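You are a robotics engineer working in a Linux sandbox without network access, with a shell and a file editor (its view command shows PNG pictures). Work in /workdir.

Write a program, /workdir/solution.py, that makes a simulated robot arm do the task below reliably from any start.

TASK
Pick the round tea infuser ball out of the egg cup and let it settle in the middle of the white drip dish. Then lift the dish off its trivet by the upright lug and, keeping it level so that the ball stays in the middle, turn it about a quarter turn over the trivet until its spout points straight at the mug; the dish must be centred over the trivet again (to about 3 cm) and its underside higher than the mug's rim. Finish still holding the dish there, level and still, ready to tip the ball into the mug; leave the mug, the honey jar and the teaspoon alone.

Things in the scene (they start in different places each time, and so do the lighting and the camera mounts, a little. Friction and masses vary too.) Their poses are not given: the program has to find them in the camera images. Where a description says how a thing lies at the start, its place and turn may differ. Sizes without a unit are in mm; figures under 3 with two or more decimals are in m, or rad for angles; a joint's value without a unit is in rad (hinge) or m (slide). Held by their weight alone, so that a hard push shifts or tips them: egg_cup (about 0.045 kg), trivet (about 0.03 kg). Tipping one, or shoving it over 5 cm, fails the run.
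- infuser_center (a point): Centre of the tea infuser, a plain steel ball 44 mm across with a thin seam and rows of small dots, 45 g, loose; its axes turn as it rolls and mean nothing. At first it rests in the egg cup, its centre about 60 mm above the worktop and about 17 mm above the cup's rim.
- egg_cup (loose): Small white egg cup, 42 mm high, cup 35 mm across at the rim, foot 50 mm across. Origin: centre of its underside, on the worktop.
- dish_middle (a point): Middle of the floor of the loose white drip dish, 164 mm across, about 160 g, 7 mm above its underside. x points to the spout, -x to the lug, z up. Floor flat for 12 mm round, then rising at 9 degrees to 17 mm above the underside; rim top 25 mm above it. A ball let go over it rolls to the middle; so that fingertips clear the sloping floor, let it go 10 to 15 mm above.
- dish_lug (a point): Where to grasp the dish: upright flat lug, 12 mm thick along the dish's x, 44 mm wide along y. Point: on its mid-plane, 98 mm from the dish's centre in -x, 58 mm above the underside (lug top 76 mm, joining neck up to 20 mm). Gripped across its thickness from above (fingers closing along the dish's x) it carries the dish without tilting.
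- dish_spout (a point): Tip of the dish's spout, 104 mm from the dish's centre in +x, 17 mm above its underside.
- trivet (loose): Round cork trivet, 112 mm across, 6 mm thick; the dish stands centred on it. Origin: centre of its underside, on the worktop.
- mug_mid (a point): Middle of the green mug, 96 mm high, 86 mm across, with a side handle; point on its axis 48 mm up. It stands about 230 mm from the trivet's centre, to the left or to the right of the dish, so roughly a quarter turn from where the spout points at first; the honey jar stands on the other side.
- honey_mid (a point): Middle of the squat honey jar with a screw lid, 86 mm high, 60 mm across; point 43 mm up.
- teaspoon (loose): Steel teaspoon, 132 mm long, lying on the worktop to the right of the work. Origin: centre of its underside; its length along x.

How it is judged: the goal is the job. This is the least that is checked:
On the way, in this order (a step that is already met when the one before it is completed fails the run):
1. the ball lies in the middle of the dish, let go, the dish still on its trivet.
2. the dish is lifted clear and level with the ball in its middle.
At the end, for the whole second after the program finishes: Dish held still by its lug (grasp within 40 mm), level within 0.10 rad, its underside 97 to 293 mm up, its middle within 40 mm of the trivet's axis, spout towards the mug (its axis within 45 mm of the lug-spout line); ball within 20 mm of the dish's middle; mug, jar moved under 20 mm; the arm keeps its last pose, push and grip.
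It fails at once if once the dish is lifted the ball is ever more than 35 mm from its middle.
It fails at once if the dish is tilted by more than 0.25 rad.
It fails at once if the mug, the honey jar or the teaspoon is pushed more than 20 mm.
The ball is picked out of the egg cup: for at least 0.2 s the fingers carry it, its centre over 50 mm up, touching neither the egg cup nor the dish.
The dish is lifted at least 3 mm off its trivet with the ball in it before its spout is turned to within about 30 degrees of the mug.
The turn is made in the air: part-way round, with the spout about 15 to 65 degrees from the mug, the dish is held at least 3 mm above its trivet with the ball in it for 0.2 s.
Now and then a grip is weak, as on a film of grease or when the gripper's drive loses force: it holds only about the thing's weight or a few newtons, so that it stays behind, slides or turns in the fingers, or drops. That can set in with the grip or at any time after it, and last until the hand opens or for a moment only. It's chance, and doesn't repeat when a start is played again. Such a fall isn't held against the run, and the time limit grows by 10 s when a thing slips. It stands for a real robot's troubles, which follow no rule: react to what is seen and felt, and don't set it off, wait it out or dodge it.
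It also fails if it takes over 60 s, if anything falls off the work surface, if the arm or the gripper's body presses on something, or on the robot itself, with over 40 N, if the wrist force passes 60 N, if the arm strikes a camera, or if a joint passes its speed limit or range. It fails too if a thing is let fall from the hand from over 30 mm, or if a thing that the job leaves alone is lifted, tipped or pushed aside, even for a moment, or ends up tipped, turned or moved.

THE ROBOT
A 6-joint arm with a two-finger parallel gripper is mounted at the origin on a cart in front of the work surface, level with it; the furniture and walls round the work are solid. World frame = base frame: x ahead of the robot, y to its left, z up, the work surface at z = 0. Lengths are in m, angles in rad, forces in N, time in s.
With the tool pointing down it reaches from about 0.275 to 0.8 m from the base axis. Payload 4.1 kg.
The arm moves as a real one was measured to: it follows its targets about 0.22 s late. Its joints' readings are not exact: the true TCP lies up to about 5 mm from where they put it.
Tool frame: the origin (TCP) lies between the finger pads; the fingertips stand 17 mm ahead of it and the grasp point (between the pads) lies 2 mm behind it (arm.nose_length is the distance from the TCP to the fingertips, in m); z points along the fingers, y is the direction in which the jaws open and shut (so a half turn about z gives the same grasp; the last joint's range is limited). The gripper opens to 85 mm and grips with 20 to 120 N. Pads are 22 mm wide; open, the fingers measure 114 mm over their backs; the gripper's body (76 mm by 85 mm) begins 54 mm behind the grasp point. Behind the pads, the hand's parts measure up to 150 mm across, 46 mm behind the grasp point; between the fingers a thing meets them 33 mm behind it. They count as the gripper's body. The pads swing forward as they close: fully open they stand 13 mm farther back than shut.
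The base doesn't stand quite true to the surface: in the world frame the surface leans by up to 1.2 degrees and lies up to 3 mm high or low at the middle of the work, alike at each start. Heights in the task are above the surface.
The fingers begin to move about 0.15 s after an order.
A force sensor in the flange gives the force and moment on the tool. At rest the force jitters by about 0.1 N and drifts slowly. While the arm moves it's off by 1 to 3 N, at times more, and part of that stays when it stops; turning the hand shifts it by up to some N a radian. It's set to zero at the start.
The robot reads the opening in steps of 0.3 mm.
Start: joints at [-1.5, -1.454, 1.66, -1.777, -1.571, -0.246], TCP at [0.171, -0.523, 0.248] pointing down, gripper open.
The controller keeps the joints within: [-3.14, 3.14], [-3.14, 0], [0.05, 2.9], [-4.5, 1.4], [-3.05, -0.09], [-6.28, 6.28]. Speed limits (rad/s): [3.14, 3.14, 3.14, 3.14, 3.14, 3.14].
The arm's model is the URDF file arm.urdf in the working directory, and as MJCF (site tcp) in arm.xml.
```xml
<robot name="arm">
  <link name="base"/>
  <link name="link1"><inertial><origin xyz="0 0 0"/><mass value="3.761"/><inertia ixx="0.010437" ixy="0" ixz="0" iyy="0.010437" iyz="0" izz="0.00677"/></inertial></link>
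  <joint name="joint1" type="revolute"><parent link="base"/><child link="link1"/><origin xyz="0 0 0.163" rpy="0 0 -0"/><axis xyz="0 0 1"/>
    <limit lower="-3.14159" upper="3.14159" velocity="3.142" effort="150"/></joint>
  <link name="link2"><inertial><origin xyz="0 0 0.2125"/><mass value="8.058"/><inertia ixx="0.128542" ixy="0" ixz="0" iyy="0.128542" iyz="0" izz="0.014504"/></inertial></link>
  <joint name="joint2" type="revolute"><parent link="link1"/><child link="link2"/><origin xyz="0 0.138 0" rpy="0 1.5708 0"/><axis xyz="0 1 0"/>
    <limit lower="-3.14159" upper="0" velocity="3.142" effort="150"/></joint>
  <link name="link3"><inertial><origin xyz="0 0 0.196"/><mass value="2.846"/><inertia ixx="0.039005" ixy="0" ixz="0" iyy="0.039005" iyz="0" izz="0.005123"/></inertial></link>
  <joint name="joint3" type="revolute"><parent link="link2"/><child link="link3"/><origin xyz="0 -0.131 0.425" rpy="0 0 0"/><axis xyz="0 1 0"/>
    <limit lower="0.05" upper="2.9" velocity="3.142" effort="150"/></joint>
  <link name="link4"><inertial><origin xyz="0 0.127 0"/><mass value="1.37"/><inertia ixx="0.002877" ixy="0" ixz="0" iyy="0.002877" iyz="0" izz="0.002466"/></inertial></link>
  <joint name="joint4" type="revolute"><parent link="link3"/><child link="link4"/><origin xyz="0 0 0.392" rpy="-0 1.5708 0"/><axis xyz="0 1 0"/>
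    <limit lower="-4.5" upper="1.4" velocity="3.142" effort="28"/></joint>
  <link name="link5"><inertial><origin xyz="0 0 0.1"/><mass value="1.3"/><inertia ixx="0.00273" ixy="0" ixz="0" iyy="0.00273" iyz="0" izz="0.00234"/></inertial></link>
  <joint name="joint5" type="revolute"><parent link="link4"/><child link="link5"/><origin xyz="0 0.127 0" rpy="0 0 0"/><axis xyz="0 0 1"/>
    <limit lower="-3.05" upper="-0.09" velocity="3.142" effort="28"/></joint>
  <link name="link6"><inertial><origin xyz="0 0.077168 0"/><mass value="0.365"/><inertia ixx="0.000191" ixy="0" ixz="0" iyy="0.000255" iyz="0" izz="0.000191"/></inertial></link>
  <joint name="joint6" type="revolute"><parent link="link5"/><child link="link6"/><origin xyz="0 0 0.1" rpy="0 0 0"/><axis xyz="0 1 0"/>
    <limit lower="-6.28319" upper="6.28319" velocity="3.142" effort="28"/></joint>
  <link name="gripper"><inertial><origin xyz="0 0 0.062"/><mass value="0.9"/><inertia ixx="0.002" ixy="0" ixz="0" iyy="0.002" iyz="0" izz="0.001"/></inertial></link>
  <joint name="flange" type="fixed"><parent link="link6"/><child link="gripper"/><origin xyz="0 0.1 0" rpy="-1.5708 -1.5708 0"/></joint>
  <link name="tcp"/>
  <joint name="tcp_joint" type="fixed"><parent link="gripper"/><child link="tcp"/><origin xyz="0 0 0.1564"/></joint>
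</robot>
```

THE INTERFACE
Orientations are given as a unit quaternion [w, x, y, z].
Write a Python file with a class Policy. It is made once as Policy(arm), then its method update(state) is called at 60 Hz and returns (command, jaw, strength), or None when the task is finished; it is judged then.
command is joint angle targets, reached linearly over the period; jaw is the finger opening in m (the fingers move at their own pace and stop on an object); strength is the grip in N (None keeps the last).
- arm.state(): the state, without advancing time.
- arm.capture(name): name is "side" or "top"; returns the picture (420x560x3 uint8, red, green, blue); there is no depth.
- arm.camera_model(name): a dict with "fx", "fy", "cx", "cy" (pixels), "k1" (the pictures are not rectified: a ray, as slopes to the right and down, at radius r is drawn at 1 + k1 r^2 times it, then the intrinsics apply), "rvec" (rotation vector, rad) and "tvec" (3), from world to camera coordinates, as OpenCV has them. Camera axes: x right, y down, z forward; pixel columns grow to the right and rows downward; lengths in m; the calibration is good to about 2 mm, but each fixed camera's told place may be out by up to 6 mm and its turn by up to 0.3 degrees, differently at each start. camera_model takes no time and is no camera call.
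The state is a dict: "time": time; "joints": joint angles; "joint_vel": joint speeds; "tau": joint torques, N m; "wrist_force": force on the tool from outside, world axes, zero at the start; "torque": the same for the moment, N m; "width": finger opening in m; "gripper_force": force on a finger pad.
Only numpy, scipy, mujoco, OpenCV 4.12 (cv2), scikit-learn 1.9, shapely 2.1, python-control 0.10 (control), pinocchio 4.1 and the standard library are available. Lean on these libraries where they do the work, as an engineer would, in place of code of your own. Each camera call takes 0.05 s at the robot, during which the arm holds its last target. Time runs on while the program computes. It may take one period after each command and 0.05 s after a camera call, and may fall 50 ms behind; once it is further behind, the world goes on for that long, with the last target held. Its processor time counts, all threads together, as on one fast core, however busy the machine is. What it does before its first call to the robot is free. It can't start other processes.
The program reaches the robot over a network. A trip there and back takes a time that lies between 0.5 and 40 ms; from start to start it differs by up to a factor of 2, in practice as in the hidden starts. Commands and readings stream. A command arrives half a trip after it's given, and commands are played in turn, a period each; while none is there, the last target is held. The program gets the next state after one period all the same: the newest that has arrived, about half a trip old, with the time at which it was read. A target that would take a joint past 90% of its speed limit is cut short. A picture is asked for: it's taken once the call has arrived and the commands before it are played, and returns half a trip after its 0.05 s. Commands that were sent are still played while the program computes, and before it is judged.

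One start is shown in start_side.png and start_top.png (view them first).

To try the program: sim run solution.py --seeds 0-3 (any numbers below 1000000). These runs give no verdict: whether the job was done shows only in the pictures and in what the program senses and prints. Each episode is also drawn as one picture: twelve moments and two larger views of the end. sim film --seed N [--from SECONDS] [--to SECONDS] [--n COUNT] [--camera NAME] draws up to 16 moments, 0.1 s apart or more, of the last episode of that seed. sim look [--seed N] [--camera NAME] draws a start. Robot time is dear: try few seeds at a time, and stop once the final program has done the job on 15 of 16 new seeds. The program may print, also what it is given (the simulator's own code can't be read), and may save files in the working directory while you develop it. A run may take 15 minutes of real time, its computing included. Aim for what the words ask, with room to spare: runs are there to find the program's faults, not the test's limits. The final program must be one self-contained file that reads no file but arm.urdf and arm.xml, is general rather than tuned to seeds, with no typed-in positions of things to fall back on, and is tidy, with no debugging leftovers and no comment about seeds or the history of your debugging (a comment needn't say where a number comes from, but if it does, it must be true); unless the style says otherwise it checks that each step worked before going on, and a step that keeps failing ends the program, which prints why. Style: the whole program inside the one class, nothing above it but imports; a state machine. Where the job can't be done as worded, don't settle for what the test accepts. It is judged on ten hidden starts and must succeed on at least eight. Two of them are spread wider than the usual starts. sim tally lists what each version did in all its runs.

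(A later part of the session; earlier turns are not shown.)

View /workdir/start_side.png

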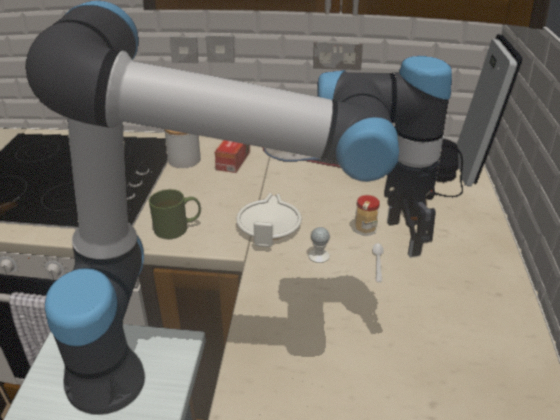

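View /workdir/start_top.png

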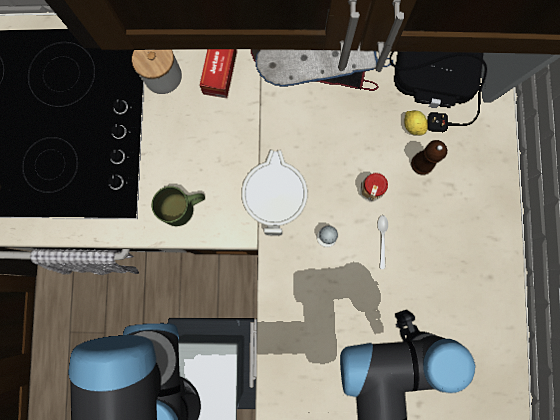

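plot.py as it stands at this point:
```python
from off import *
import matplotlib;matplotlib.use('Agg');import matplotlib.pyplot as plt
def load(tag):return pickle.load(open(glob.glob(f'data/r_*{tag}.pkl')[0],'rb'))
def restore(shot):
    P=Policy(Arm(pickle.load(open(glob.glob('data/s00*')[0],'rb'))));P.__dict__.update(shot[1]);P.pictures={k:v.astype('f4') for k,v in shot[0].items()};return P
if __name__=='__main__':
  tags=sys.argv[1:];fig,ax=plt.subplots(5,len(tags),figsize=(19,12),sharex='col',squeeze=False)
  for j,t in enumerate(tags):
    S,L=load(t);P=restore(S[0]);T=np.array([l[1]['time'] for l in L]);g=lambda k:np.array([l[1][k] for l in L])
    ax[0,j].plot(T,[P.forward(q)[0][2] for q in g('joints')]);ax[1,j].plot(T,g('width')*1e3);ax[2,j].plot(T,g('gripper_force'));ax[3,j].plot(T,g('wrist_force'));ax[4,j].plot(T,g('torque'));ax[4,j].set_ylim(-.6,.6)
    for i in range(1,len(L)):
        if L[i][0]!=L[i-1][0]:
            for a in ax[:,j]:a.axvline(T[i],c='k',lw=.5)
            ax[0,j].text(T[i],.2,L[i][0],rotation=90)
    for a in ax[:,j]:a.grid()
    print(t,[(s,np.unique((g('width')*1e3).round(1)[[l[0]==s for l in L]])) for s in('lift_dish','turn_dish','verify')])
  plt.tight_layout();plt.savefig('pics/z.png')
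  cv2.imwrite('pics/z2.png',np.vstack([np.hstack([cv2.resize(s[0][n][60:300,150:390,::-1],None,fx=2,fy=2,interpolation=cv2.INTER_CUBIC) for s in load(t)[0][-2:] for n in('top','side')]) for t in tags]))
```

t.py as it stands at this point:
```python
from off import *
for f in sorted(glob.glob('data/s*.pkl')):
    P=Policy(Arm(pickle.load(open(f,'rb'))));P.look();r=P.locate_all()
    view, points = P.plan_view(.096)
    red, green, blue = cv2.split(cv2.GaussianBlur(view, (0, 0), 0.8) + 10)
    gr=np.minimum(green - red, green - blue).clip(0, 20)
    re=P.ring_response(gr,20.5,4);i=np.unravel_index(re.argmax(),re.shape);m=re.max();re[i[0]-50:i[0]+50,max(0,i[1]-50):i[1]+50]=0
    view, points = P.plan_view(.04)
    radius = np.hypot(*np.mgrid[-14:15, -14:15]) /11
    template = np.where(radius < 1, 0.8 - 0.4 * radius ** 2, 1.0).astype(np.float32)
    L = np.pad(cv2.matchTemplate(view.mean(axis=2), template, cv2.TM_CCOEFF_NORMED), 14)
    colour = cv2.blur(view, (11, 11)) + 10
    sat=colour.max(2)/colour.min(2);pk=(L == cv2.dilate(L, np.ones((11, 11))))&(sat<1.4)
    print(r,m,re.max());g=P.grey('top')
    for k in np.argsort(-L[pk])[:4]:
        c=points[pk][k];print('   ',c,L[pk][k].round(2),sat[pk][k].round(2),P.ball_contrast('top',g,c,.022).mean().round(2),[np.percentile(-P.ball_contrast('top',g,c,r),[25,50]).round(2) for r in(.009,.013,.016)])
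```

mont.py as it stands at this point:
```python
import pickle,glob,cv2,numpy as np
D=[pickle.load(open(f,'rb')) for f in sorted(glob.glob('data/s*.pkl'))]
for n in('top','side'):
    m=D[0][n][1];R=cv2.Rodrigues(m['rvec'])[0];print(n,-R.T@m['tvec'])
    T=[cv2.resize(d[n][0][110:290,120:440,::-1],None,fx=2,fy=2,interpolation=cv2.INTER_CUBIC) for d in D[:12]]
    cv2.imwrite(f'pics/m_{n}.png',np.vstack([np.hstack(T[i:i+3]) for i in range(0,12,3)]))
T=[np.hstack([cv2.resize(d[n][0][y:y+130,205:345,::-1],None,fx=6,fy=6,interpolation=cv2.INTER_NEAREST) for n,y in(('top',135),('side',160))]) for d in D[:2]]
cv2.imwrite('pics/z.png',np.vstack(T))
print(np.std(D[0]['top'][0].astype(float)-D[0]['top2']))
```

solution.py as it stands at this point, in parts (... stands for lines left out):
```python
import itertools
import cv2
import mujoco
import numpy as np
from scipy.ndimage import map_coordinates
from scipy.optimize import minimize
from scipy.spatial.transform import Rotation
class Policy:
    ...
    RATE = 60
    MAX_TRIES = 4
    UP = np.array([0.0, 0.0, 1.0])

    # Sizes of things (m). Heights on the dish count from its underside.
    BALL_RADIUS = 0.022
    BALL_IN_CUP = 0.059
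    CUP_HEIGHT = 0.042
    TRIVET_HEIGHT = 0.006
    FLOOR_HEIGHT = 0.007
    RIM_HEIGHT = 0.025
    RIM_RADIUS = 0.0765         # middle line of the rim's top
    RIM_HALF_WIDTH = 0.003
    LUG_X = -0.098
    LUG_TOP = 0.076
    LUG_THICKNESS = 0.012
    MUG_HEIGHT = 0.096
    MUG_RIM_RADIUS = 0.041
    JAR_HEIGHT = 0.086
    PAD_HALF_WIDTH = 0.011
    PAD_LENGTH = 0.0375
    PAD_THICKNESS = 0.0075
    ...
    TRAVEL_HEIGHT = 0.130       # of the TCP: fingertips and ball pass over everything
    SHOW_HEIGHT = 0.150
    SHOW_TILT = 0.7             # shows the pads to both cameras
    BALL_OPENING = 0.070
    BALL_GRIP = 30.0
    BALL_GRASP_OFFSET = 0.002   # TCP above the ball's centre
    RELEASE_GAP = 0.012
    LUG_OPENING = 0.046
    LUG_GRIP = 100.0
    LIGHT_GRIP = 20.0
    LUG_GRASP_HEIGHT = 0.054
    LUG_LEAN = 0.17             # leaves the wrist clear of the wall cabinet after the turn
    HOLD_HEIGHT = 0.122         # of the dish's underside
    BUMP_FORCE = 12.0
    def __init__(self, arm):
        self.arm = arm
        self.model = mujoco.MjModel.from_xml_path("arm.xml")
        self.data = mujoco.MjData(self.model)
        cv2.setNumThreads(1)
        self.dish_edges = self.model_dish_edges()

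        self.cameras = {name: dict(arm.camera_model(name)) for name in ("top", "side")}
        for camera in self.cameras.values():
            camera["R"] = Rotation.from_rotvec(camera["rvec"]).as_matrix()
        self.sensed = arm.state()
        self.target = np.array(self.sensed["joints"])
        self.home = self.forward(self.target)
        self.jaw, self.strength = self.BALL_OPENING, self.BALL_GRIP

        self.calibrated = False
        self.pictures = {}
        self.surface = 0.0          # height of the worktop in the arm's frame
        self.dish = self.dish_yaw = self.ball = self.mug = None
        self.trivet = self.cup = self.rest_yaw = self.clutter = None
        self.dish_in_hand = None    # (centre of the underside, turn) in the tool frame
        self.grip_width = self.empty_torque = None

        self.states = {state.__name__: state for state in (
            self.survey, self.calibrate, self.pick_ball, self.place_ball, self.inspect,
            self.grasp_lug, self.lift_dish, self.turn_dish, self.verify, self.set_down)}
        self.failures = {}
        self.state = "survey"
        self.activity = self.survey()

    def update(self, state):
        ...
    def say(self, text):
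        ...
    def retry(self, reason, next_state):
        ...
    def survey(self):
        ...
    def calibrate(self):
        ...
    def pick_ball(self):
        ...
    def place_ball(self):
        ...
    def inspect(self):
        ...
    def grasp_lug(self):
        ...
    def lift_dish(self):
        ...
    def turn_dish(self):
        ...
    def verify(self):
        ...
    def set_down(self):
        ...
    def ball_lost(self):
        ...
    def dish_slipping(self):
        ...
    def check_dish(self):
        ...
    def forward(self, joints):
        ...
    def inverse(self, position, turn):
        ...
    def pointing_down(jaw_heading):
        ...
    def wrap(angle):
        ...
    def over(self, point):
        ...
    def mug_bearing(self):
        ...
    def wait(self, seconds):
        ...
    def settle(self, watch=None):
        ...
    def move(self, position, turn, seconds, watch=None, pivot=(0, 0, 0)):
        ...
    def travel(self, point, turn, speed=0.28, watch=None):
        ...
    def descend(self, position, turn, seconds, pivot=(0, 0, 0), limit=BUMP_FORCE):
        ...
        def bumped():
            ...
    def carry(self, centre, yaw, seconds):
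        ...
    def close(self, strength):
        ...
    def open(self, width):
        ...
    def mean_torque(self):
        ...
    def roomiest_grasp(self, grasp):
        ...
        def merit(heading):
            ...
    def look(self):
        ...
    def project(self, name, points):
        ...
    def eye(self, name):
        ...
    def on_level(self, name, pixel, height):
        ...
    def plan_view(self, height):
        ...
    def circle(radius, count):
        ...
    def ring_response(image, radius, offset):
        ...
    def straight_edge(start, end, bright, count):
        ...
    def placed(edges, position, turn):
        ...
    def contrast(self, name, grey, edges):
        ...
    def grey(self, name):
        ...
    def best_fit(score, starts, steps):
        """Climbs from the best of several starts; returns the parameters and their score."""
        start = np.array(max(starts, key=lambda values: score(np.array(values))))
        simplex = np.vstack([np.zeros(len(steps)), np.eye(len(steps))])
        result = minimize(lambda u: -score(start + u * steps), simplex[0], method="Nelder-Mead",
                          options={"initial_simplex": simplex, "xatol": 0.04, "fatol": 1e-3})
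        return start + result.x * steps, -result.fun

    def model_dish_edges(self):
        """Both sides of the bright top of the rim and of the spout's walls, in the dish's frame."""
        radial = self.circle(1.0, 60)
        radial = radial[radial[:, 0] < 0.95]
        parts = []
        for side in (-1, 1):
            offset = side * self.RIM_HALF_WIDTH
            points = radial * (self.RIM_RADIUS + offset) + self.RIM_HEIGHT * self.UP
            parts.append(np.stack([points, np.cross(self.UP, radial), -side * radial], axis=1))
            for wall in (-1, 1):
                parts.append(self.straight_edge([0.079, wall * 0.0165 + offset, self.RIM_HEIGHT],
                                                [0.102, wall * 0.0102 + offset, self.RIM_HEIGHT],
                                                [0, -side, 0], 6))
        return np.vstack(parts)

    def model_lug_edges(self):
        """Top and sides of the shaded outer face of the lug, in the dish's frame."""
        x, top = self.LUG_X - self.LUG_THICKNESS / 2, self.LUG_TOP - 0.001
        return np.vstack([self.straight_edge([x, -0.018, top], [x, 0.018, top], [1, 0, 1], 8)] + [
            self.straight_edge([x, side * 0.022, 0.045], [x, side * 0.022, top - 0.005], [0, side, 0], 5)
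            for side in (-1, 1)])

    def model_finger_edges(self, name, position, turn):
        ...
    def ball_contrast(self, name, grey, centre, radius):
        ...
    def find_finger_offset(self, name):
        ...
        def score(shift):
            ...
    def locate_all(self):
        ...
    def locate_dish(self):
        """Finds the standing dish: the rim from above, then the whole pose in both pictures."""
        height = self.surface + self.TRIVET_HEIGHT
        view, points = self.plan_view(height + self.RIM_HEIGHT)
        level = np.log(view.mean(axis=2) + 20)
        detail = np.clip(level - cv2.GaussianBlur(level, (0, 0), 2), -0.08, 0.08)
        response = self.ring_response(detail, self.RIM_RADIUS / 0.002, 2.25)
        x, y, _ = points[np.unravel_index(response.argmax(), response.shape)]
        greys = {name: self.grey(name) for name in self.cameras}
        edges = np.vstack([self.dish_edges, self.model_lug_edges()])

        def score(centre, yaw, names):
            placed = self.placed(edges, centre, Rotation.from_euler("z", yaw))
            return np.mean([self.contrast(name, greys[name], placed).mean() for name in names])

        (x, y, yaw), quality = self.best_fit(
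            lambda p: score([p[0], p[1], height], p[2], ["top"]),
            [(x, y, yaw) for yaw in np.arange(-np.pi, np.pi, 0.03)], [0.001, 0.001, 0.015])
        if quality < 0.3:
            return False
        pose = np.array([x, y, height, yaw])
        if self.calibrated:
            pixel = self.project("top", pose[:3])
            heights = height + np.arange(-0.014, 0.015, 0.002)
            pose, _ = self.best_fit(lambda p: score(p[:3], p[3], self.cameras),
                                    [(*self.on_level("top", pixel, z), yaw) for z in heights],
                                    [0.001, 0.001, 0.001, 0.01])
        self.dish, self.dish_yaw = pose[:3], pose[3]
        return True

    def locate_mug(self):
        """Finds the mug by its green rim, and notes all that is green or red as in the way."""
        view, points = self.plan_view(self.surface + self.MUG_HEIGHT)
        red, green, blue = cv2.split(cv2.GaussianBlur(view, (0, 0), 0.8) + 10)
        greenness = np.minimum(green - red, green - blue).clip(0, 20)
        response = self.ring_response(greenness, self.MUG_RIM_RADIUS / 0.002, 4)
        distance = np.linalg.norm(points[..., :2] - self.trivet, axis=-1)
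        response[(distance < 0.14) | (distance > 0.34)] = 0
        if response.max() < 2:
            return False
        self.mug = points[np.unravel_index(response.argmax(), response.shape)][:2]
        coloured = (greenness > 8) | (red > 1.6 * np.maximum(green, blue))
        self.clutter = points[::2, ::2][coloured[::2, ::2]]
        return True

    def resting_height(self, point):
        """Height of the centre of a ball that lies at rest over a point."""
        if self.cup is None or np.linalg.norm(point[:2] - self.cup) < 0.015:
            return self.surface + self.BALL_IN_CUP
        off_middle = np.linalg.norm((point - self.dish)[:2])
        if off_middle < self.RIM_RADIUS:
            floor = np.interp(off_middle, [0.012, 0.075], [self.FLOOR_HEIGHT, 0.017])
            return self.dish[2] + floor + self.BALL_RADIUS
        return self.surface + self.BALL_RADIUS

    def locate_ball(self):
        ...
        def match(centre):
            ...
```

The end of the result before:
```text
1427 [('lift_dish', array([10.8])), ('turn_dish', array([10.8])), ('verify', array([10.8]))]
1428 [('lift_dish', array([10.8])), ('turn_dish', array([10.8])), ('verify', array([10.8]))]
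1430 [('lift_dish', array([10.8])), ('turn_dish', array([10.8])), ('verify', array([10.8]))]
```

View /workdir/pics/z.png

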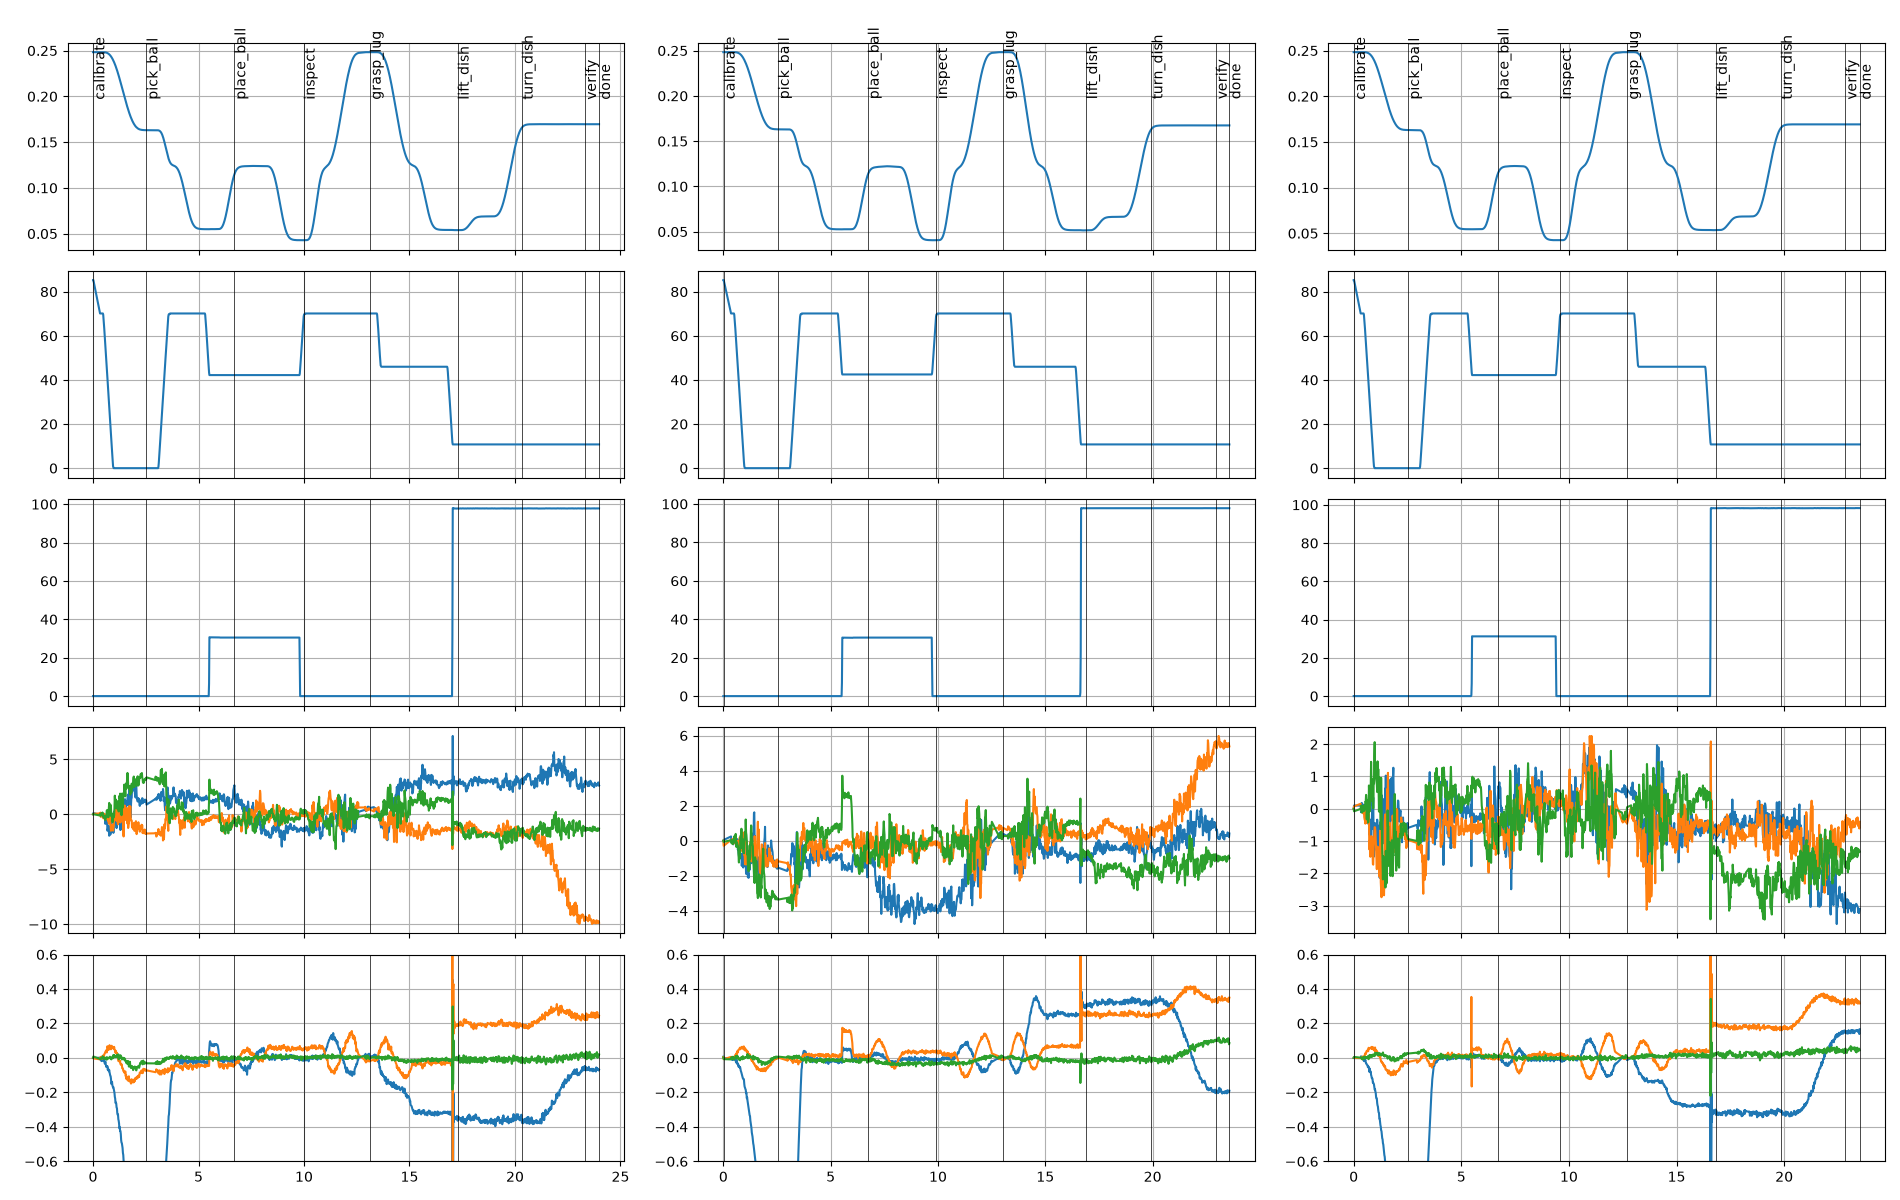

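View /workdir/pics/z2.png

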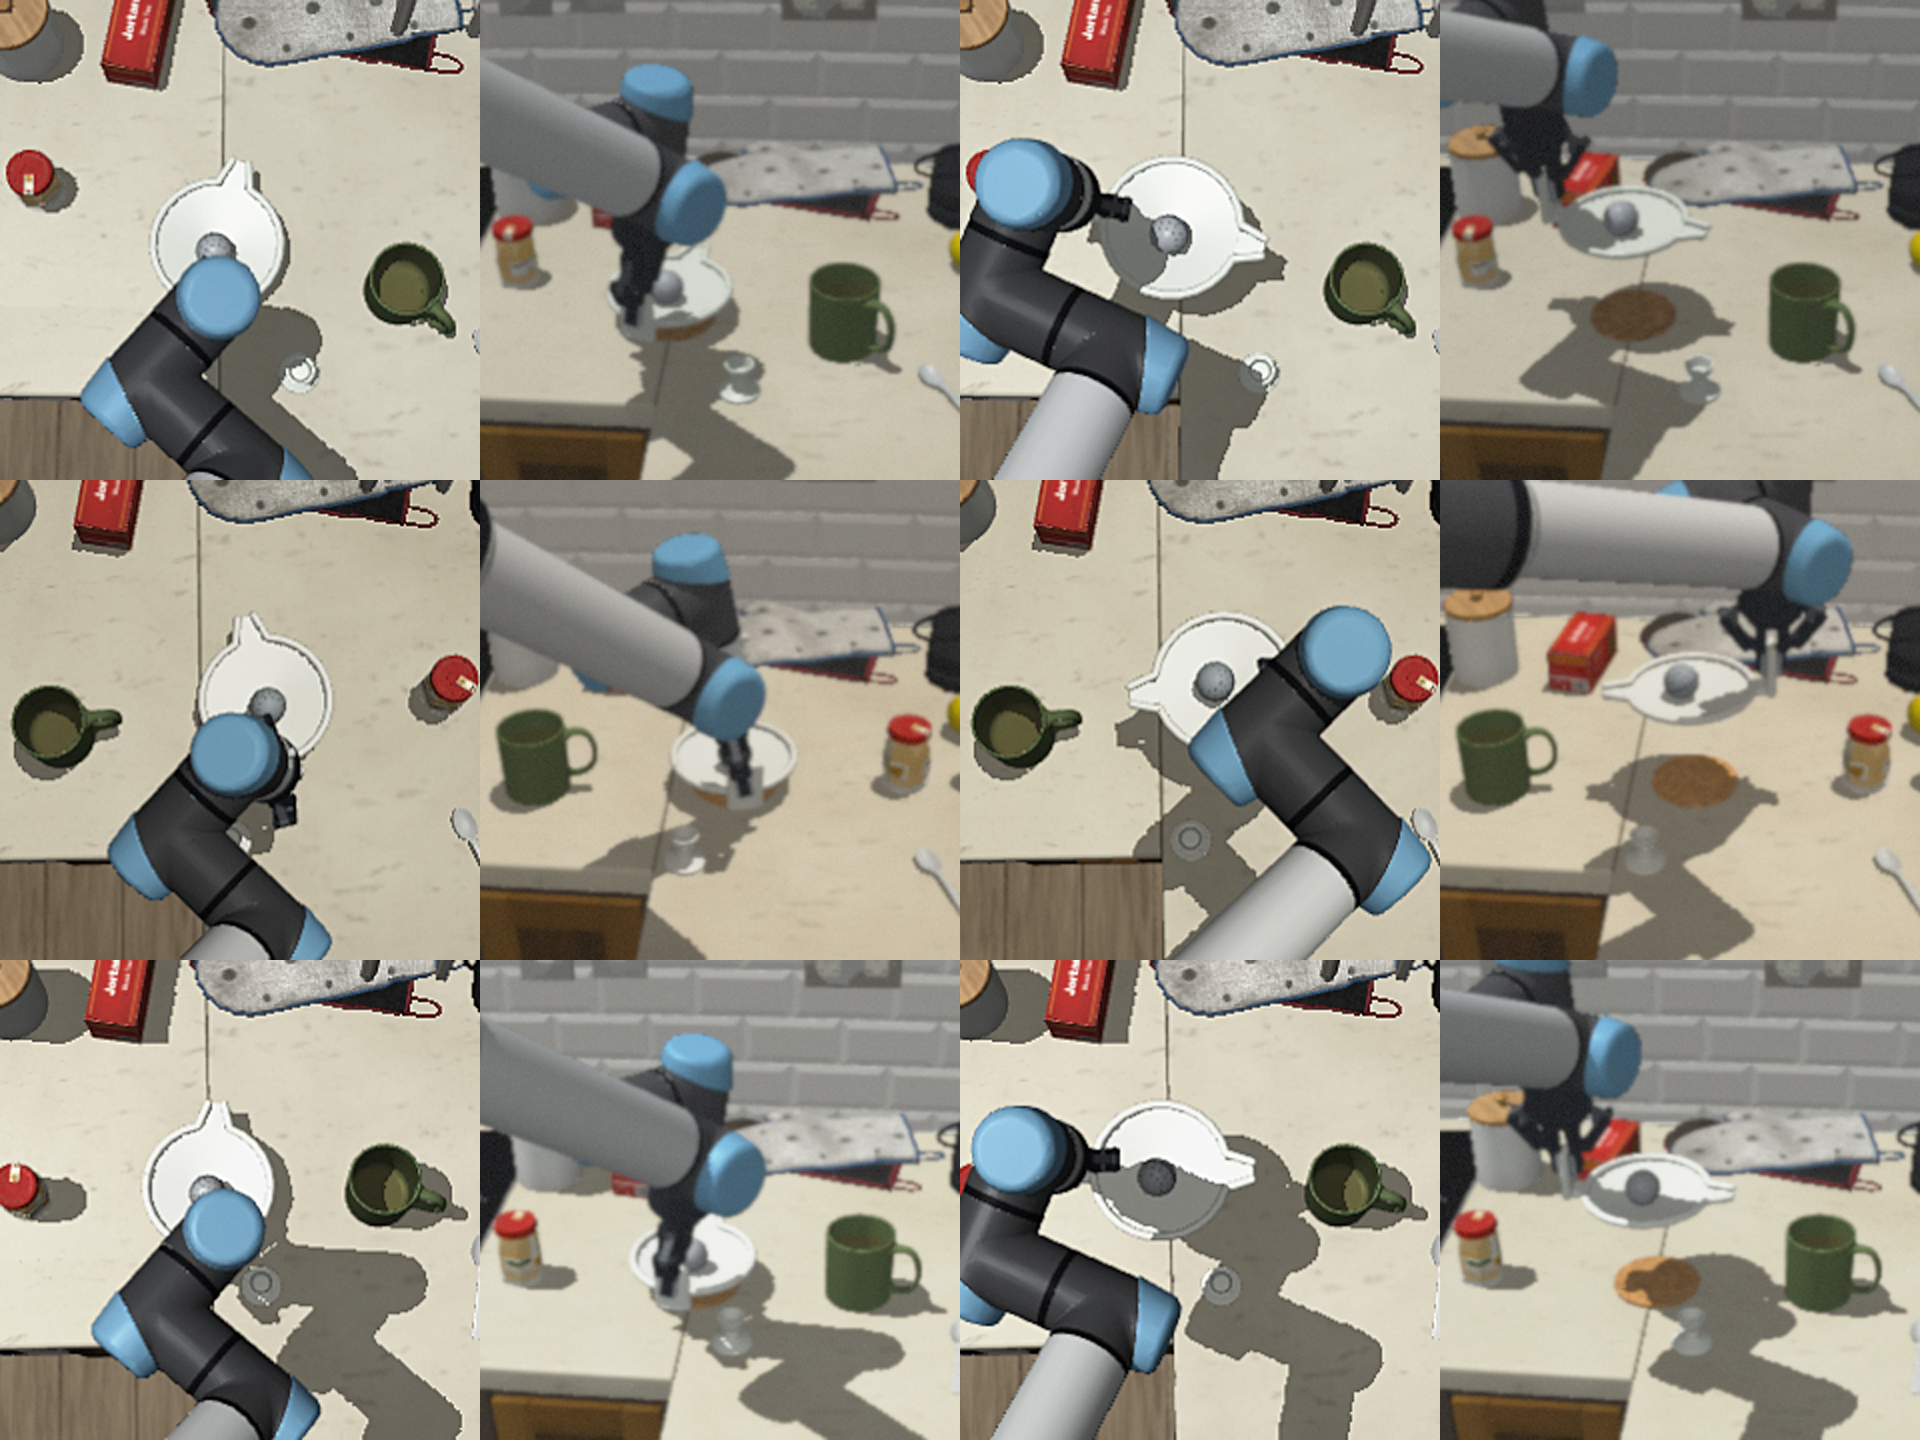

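```bash
cd /workdir; python - <<'E'
s=open('solution.py').read()
s+='''
    def measure_held_dish(self):
        """Fits how the dish has slid and swung about the grasp; returns its pose, or None."""
        position, turn = self.forward(self.sensed["joints"])
        arm = turn.apply(self.dish_in_hand[0])
        facing = turn * self.dish_in_hand[1]
        greys = {name: self.grey(name) for name in self.cameras}

        def pose(p):
            swing = Rotation.from_rotvec(facing.apply([p[4], p[3], 0]))
            return position + facing.apply(p[:3]) + swing.apply(arm), swing * facing

        def score(p):
            placed = self.placed(self.dish_edges, *pose(p))
            return np.mean([self.contrast(name, greys[name], placed).clip(-1, 2).mean()
                            for name in self.cameras])

        starts = [(0, 0, slide, pitch, roll) for slide in np.arange(-0.028, 0.005, 0.004)
                  for pitch in (0, 0.06, 0.12, 0.2) for roll in (-0.2, -0.1, 0, 0.1, 0.2)]
        fit, quality = self.best_fit(score, starts, [0.001, 0.001, 0.002, 0.02, 0.02])
        print(fit, quality)
        return pose(fit) if quality > 0.3 else None

    def measure_held_ball(self, centre, facing):
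        """Distance of the ball from the middle of the held dish, or None if it isn't seen there."""
        greys = {name: self.grey(name) for name in self.cameras}

        def score(p):
            ball = centre + facing.apply([*p, self.FLOOR_HEIGHT + self.BALL_RADIUS])
            return sum(max(0, np.percentile(self.ball_contrast(name, greys[name], ball, self.BALL_RADIUS), 30))
                       for name in self.cameras)

        span = np.arange(-0.024, 0.025, 0.004)
        offset, quality = self.best_fit(score, itertools.product(span, span), [0.001, 0.001])
        print(offset, quality)
        return np.linalg.norm(offset) if quality > 0.5 else None
'''
open('solution.py','w').write(s)
E
cat > t.py <<'E'
from plot import *
T=[]
for t in sys.argv[1:]:
    for sh in load(t)[0]:
        if sh[1]['state'] not in('lift_dish','verify'):continue
        P=restore(sh);print(t,P.state);t0=time.time();c,R=P.measure_held_dish();t1=time.time();P.measure_held_ball(c,R);print(t1-t0,time.time()-t1)
        for n in('top','side'):T.append(crop(P,n,c,P.placed(P.dish_edges,c,R)[:,0],58,4))
cv2.imwrite('pics/z.png',grid(T,4))
E
python t.py 1427 1428 1430
```

View /workdir/pics/z.png

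```text
1427 lift_dish
[-0.0005  0.0005 -0.0053 -0.0366  0.0535] 0.59521484375
[-0.0081  0.0034] 1.05621337890625
0.09454631805419922 0.11405372619628906
1427 verify
[ 0.0005 -0.0004 -0.0041  0.072   0.1106] 0.7074371576309204
[-0.0004 -0.0117] 1.9058032035827637
0.07327914237976074 0.10947394371032715
1428 lift_dish
[ 0.0015 -0.0006  0.0016  0.0056  0.0136] 0.7781621217727661
[-0.0081  0.0004] 3.2757222652435303
0.08038997650146484 0.10858654975891113
1428 verify
[ 0.0053 -0.0013 -0.0036  0.0659 -0.1004] 0.6923948526382446
[ 0.009  -0.0006] 3.3350419998168945
0.09810018539428711 0.1099855899810791
1430 lift_dish
[ 0.0017  0.0015 -0.0049 -0.0163  0.0451] 0.6879276037216187
[-0.0062  0.0007] 0.7361867427825928
0.09360432624816895 0.11421799659729004
1430 verify
[-0.0012 -0.0022 -0.0018  0.0691  0.1121] 0.7581185102462769
[-0.0041 -0.007 ] 2.319891929626465
0.08261799812316895 0.1067972183227539
```

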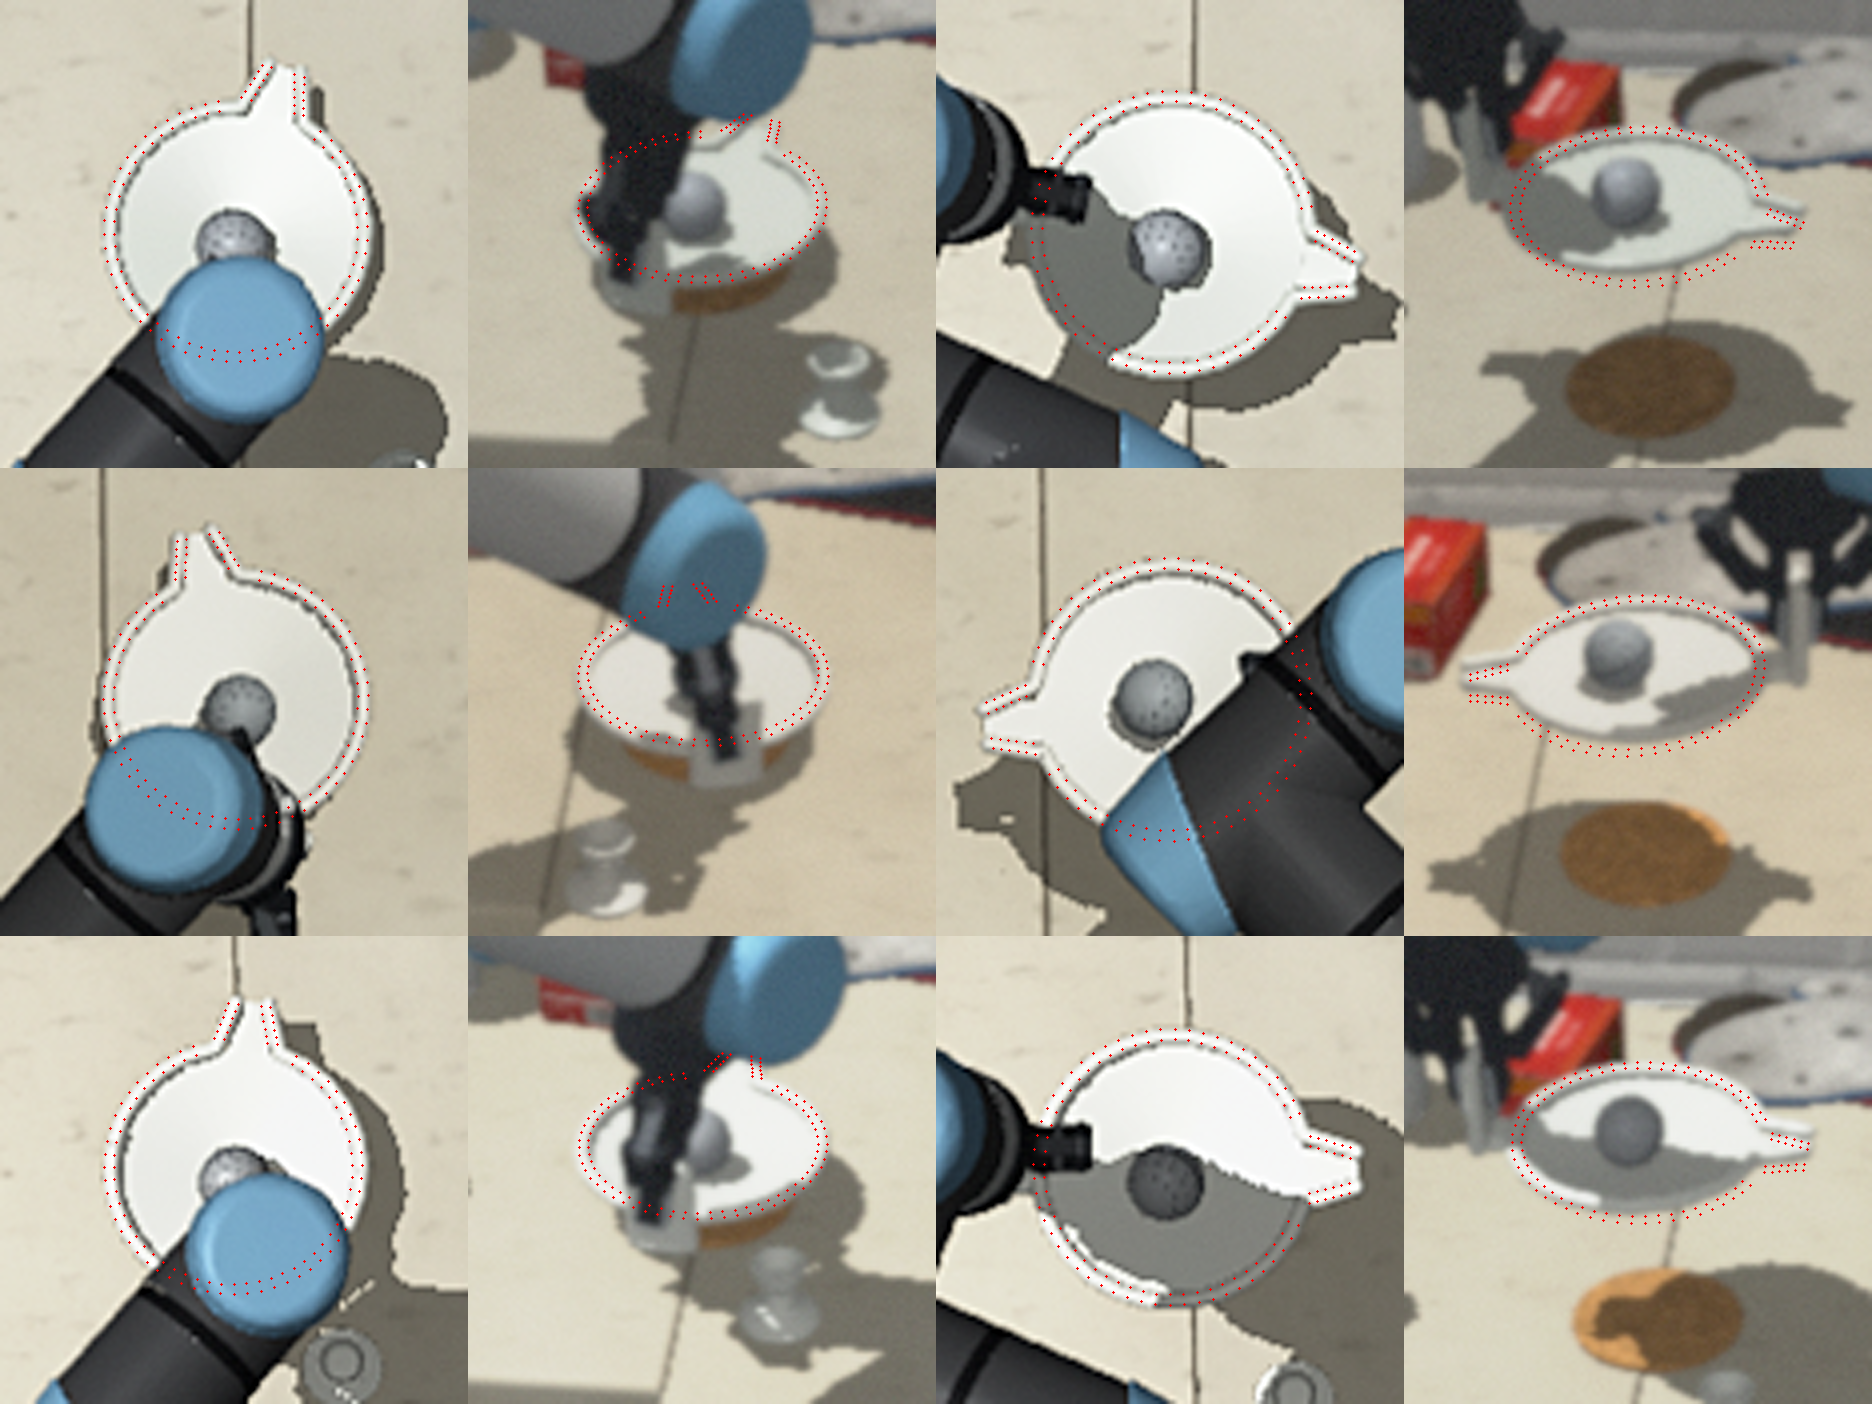

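```bash
cd /workdir; python - <<'E'
s=open('solution.py').read()
a=s.index('    def model_dish_edges');b=s.index('    def model_lug_edges')
s=s[:a]+'''    def model_dish_edges(self, name, centre, facing):
        """Edges of the rim and the spout's walls that a camera sees, in the dish's frame."""
        radial = self.circle(1.0, 72)
        radial = radial[radial[:, 0] < 0.95]

        def ring(radius, height, bright):
            points = radius * radial + height * self.UP
            return np.stack([points, np.cross(self.UP, radial), bright * radial], axis=1)

        parts = []
        for side in (-1, 1):
            offset = side * self.RIM_HALF_WIDTH
            parts.append(ring(self.RIM_RADIUS + offset, self.RIM_HEIGHT, -side))
            parts += [self.straight_edge([0.079, wall * 0.0165 + offset, self.RIM_HEIGHT],
                                         [0.102, wall * 0.0102 + offset, self.RIM_HEIGHT],
                                         [0, -side, 0], 6) for wall in (-1, 1)]
        edges = np.vstack(parts)
        if name == "top":
            return edges
        # From the side, only the shaded walls that face the camera set off the bright rim.
        sight = facing.inv().apply(centre - self.eye(name))
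        sight /= np.linalg.norm(sight[:2])
        foot = ring(self.RIM_RADIUS - self.RIM_HALF_WIDTH - 0.001, self.FLOOR_EDGE_HEIGHT, -1)
        return np.vstack([edges[edges[:, 2] @ sight > -0.1], foot[foot[:, 2] @ sight < -0.3]])

'''+s[b:]
s=s.replace("        self.dish_edges = self.model_dish_edges()\n","")
s=s.replace("    RIM_HEIGHT = 0.025\n","    FLOOR_EDGE_HEIGHT = 0.017\n    RIM_HEIGHT = 0.025\n").replace("[self.FLOOR_HEIGHT, 0.017]","[self.FLOOR_HEIGHT, self.FLOOR_EDGE_HEIGHT]")
a=s.index('        edges = np.vstack([self.dish_edges, self.model_lug');b=s.index('    def locate_mug')
s=s[:a]+'''
        def models(centre, yaw):
            facing = Rotation.from_euler("z", yaw)
            return {name: np.vstack([self.model_dish_edges(name, centre, facing), self.model_lug_edges()])
                    for name in self.cameras}

        def score(centre, yaw, names):
            facing = Rotation.from_euler("z", yaw)
            return np.mean([self.contrast(name, greys[name], self.placed(edges[name], centre, facing)).mean()
                            for name in names])

        edges = models(np.array([x, y, height]), 0.0)
        (x, y, yaw), quality = self.best_fit(
            lambda p: score([p[0], p[1], height], p[2], ["top"]),
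            [(x, y, yaw) for yaw in np.arange(-np.pi, np.pi, 0.03)], [0.001, 0.001, 0.015])
        if quality < 0.5:
            return False
        pose = np.array([x, y, height, yaw])
        if self.calibrated:
            edges = models(pose[:3], yaw)
            pixel = self.project("top", pose[:3])
            heights = height + np.arange(-0.018, 0.015, 0.002)
            pose, _ = self.best_fit(lambda p: score(p[:3], p[3], self.cameras),
                                    [(*self.on_level("top", pixel, z), yaw) for z in heights],
                                    [0.001, 0.001, 0.001, 0.01])
        self.dish, self.dish_yaw = pose[:3], pose[3]
        return True

'''+s[b:]
s=s.replace('''            placed = self.placed(self.dish_edges, *pose(p))
            return np.mean([self.contrast(name, greys[name], placed).clip(-1, 2).mean()
''','''            centre, tilted = pose(p)
            return np.mean([self.contrast(name, greys[name], self.placed(edges[name], centre, tilted)).clip(-1, 2).mean()
''').replace('''
        def pose(p):''','''        edges = {name: self.model_dish_edges(name, position + arm, facing) for name in self.cameras}

        def pose(p):''')
open('solution.py','w').write(s)
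E
sed -i 's/P.placed(P.dish_edges,c,R)/P.placed(P.model_dish_edges(n,c,R),c,R)/' t.py
cat >> t.py <<'E'
for t in sys.argv[1:]:
    for sh in load(t)[0]:
        if sh[1]['state']=='inspect':
            P=restore(sh);o=P.dish;P.locate_dish();print(o,P.dish,P.dish_yaw)
E
python t.py 1427 1428 1430
```

View /workdir/pics/z.png

```text
1427 lift_dish
[ 0.0001  0.0027 -0.0108 -0.0444  0.0075] 0.7090145945549011
[-0.0072 -0.0026] 1.5391764640808105
0.12882399559020996 0.10547423362731934
1427 verify
[ 0.0019 -0.0006 -0.0043  0.0978  0.1303] 0.665497362613678
[-0.0011 -0.0117] 1.8825695514678955
0.1155385971069336 0.10795879364013672
1428 lift_dish
[ 0.0013 -0.0006 -0.0053 -0.0251  0.0128] 1.0482913255691528
[-0.008   0.0002] 3.1415960788726807
0.09372282028198242 0.10579180717468262
1428 verify
[ 0.004  -0.0047  0.0027  0.0312  0.0448] 1.025907278060913
[0.0081 0.0012] 3.632784366607666
0.10895490646362305 0.10314536094665527
1430 lift_dish
[ 0.0012  0.0021 -0.0066 -0.0244  0.0286] 0.9341351985931396
[-0.0052  0.0006] 0.7488985061645508
0.10911130905151367 0.10732364654541016
1430 verify
[-0.0017 -0.0031 -0.0051  0.0625  0.1396] 0.7506654858589172
[-0.0038 -0.0088] 1.8927667140960693
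0.10909628868103027 0.10753178596496582
[ 0.5613 -0.204  -0.0002] [ 0.5616 -0.2029 -0.0041] -0.26595375387770853
[ 0.5613 -0.204   0.    ] [ 0.5616 -0.2029 -0.0041] -0.2661154441799707
[ 0.5637 -0.287  -0.0024] [ 0.564  -0.2869 -0.0046] 0.20796015357799863
[ 0.5637 -0.287  -0.0024] [ 0.564  -0.2869 -0.0046] 0.20776516803385245
[ 0.5692 -0.2068 -0.0006] [ 0.5698 -0.2066 -0.0034] -0.12167313318926834
[ 0.5692 -0.2068 -0.0004] [ 0.5698 -0.2066 -0.0034] -0.12154836369624153
```

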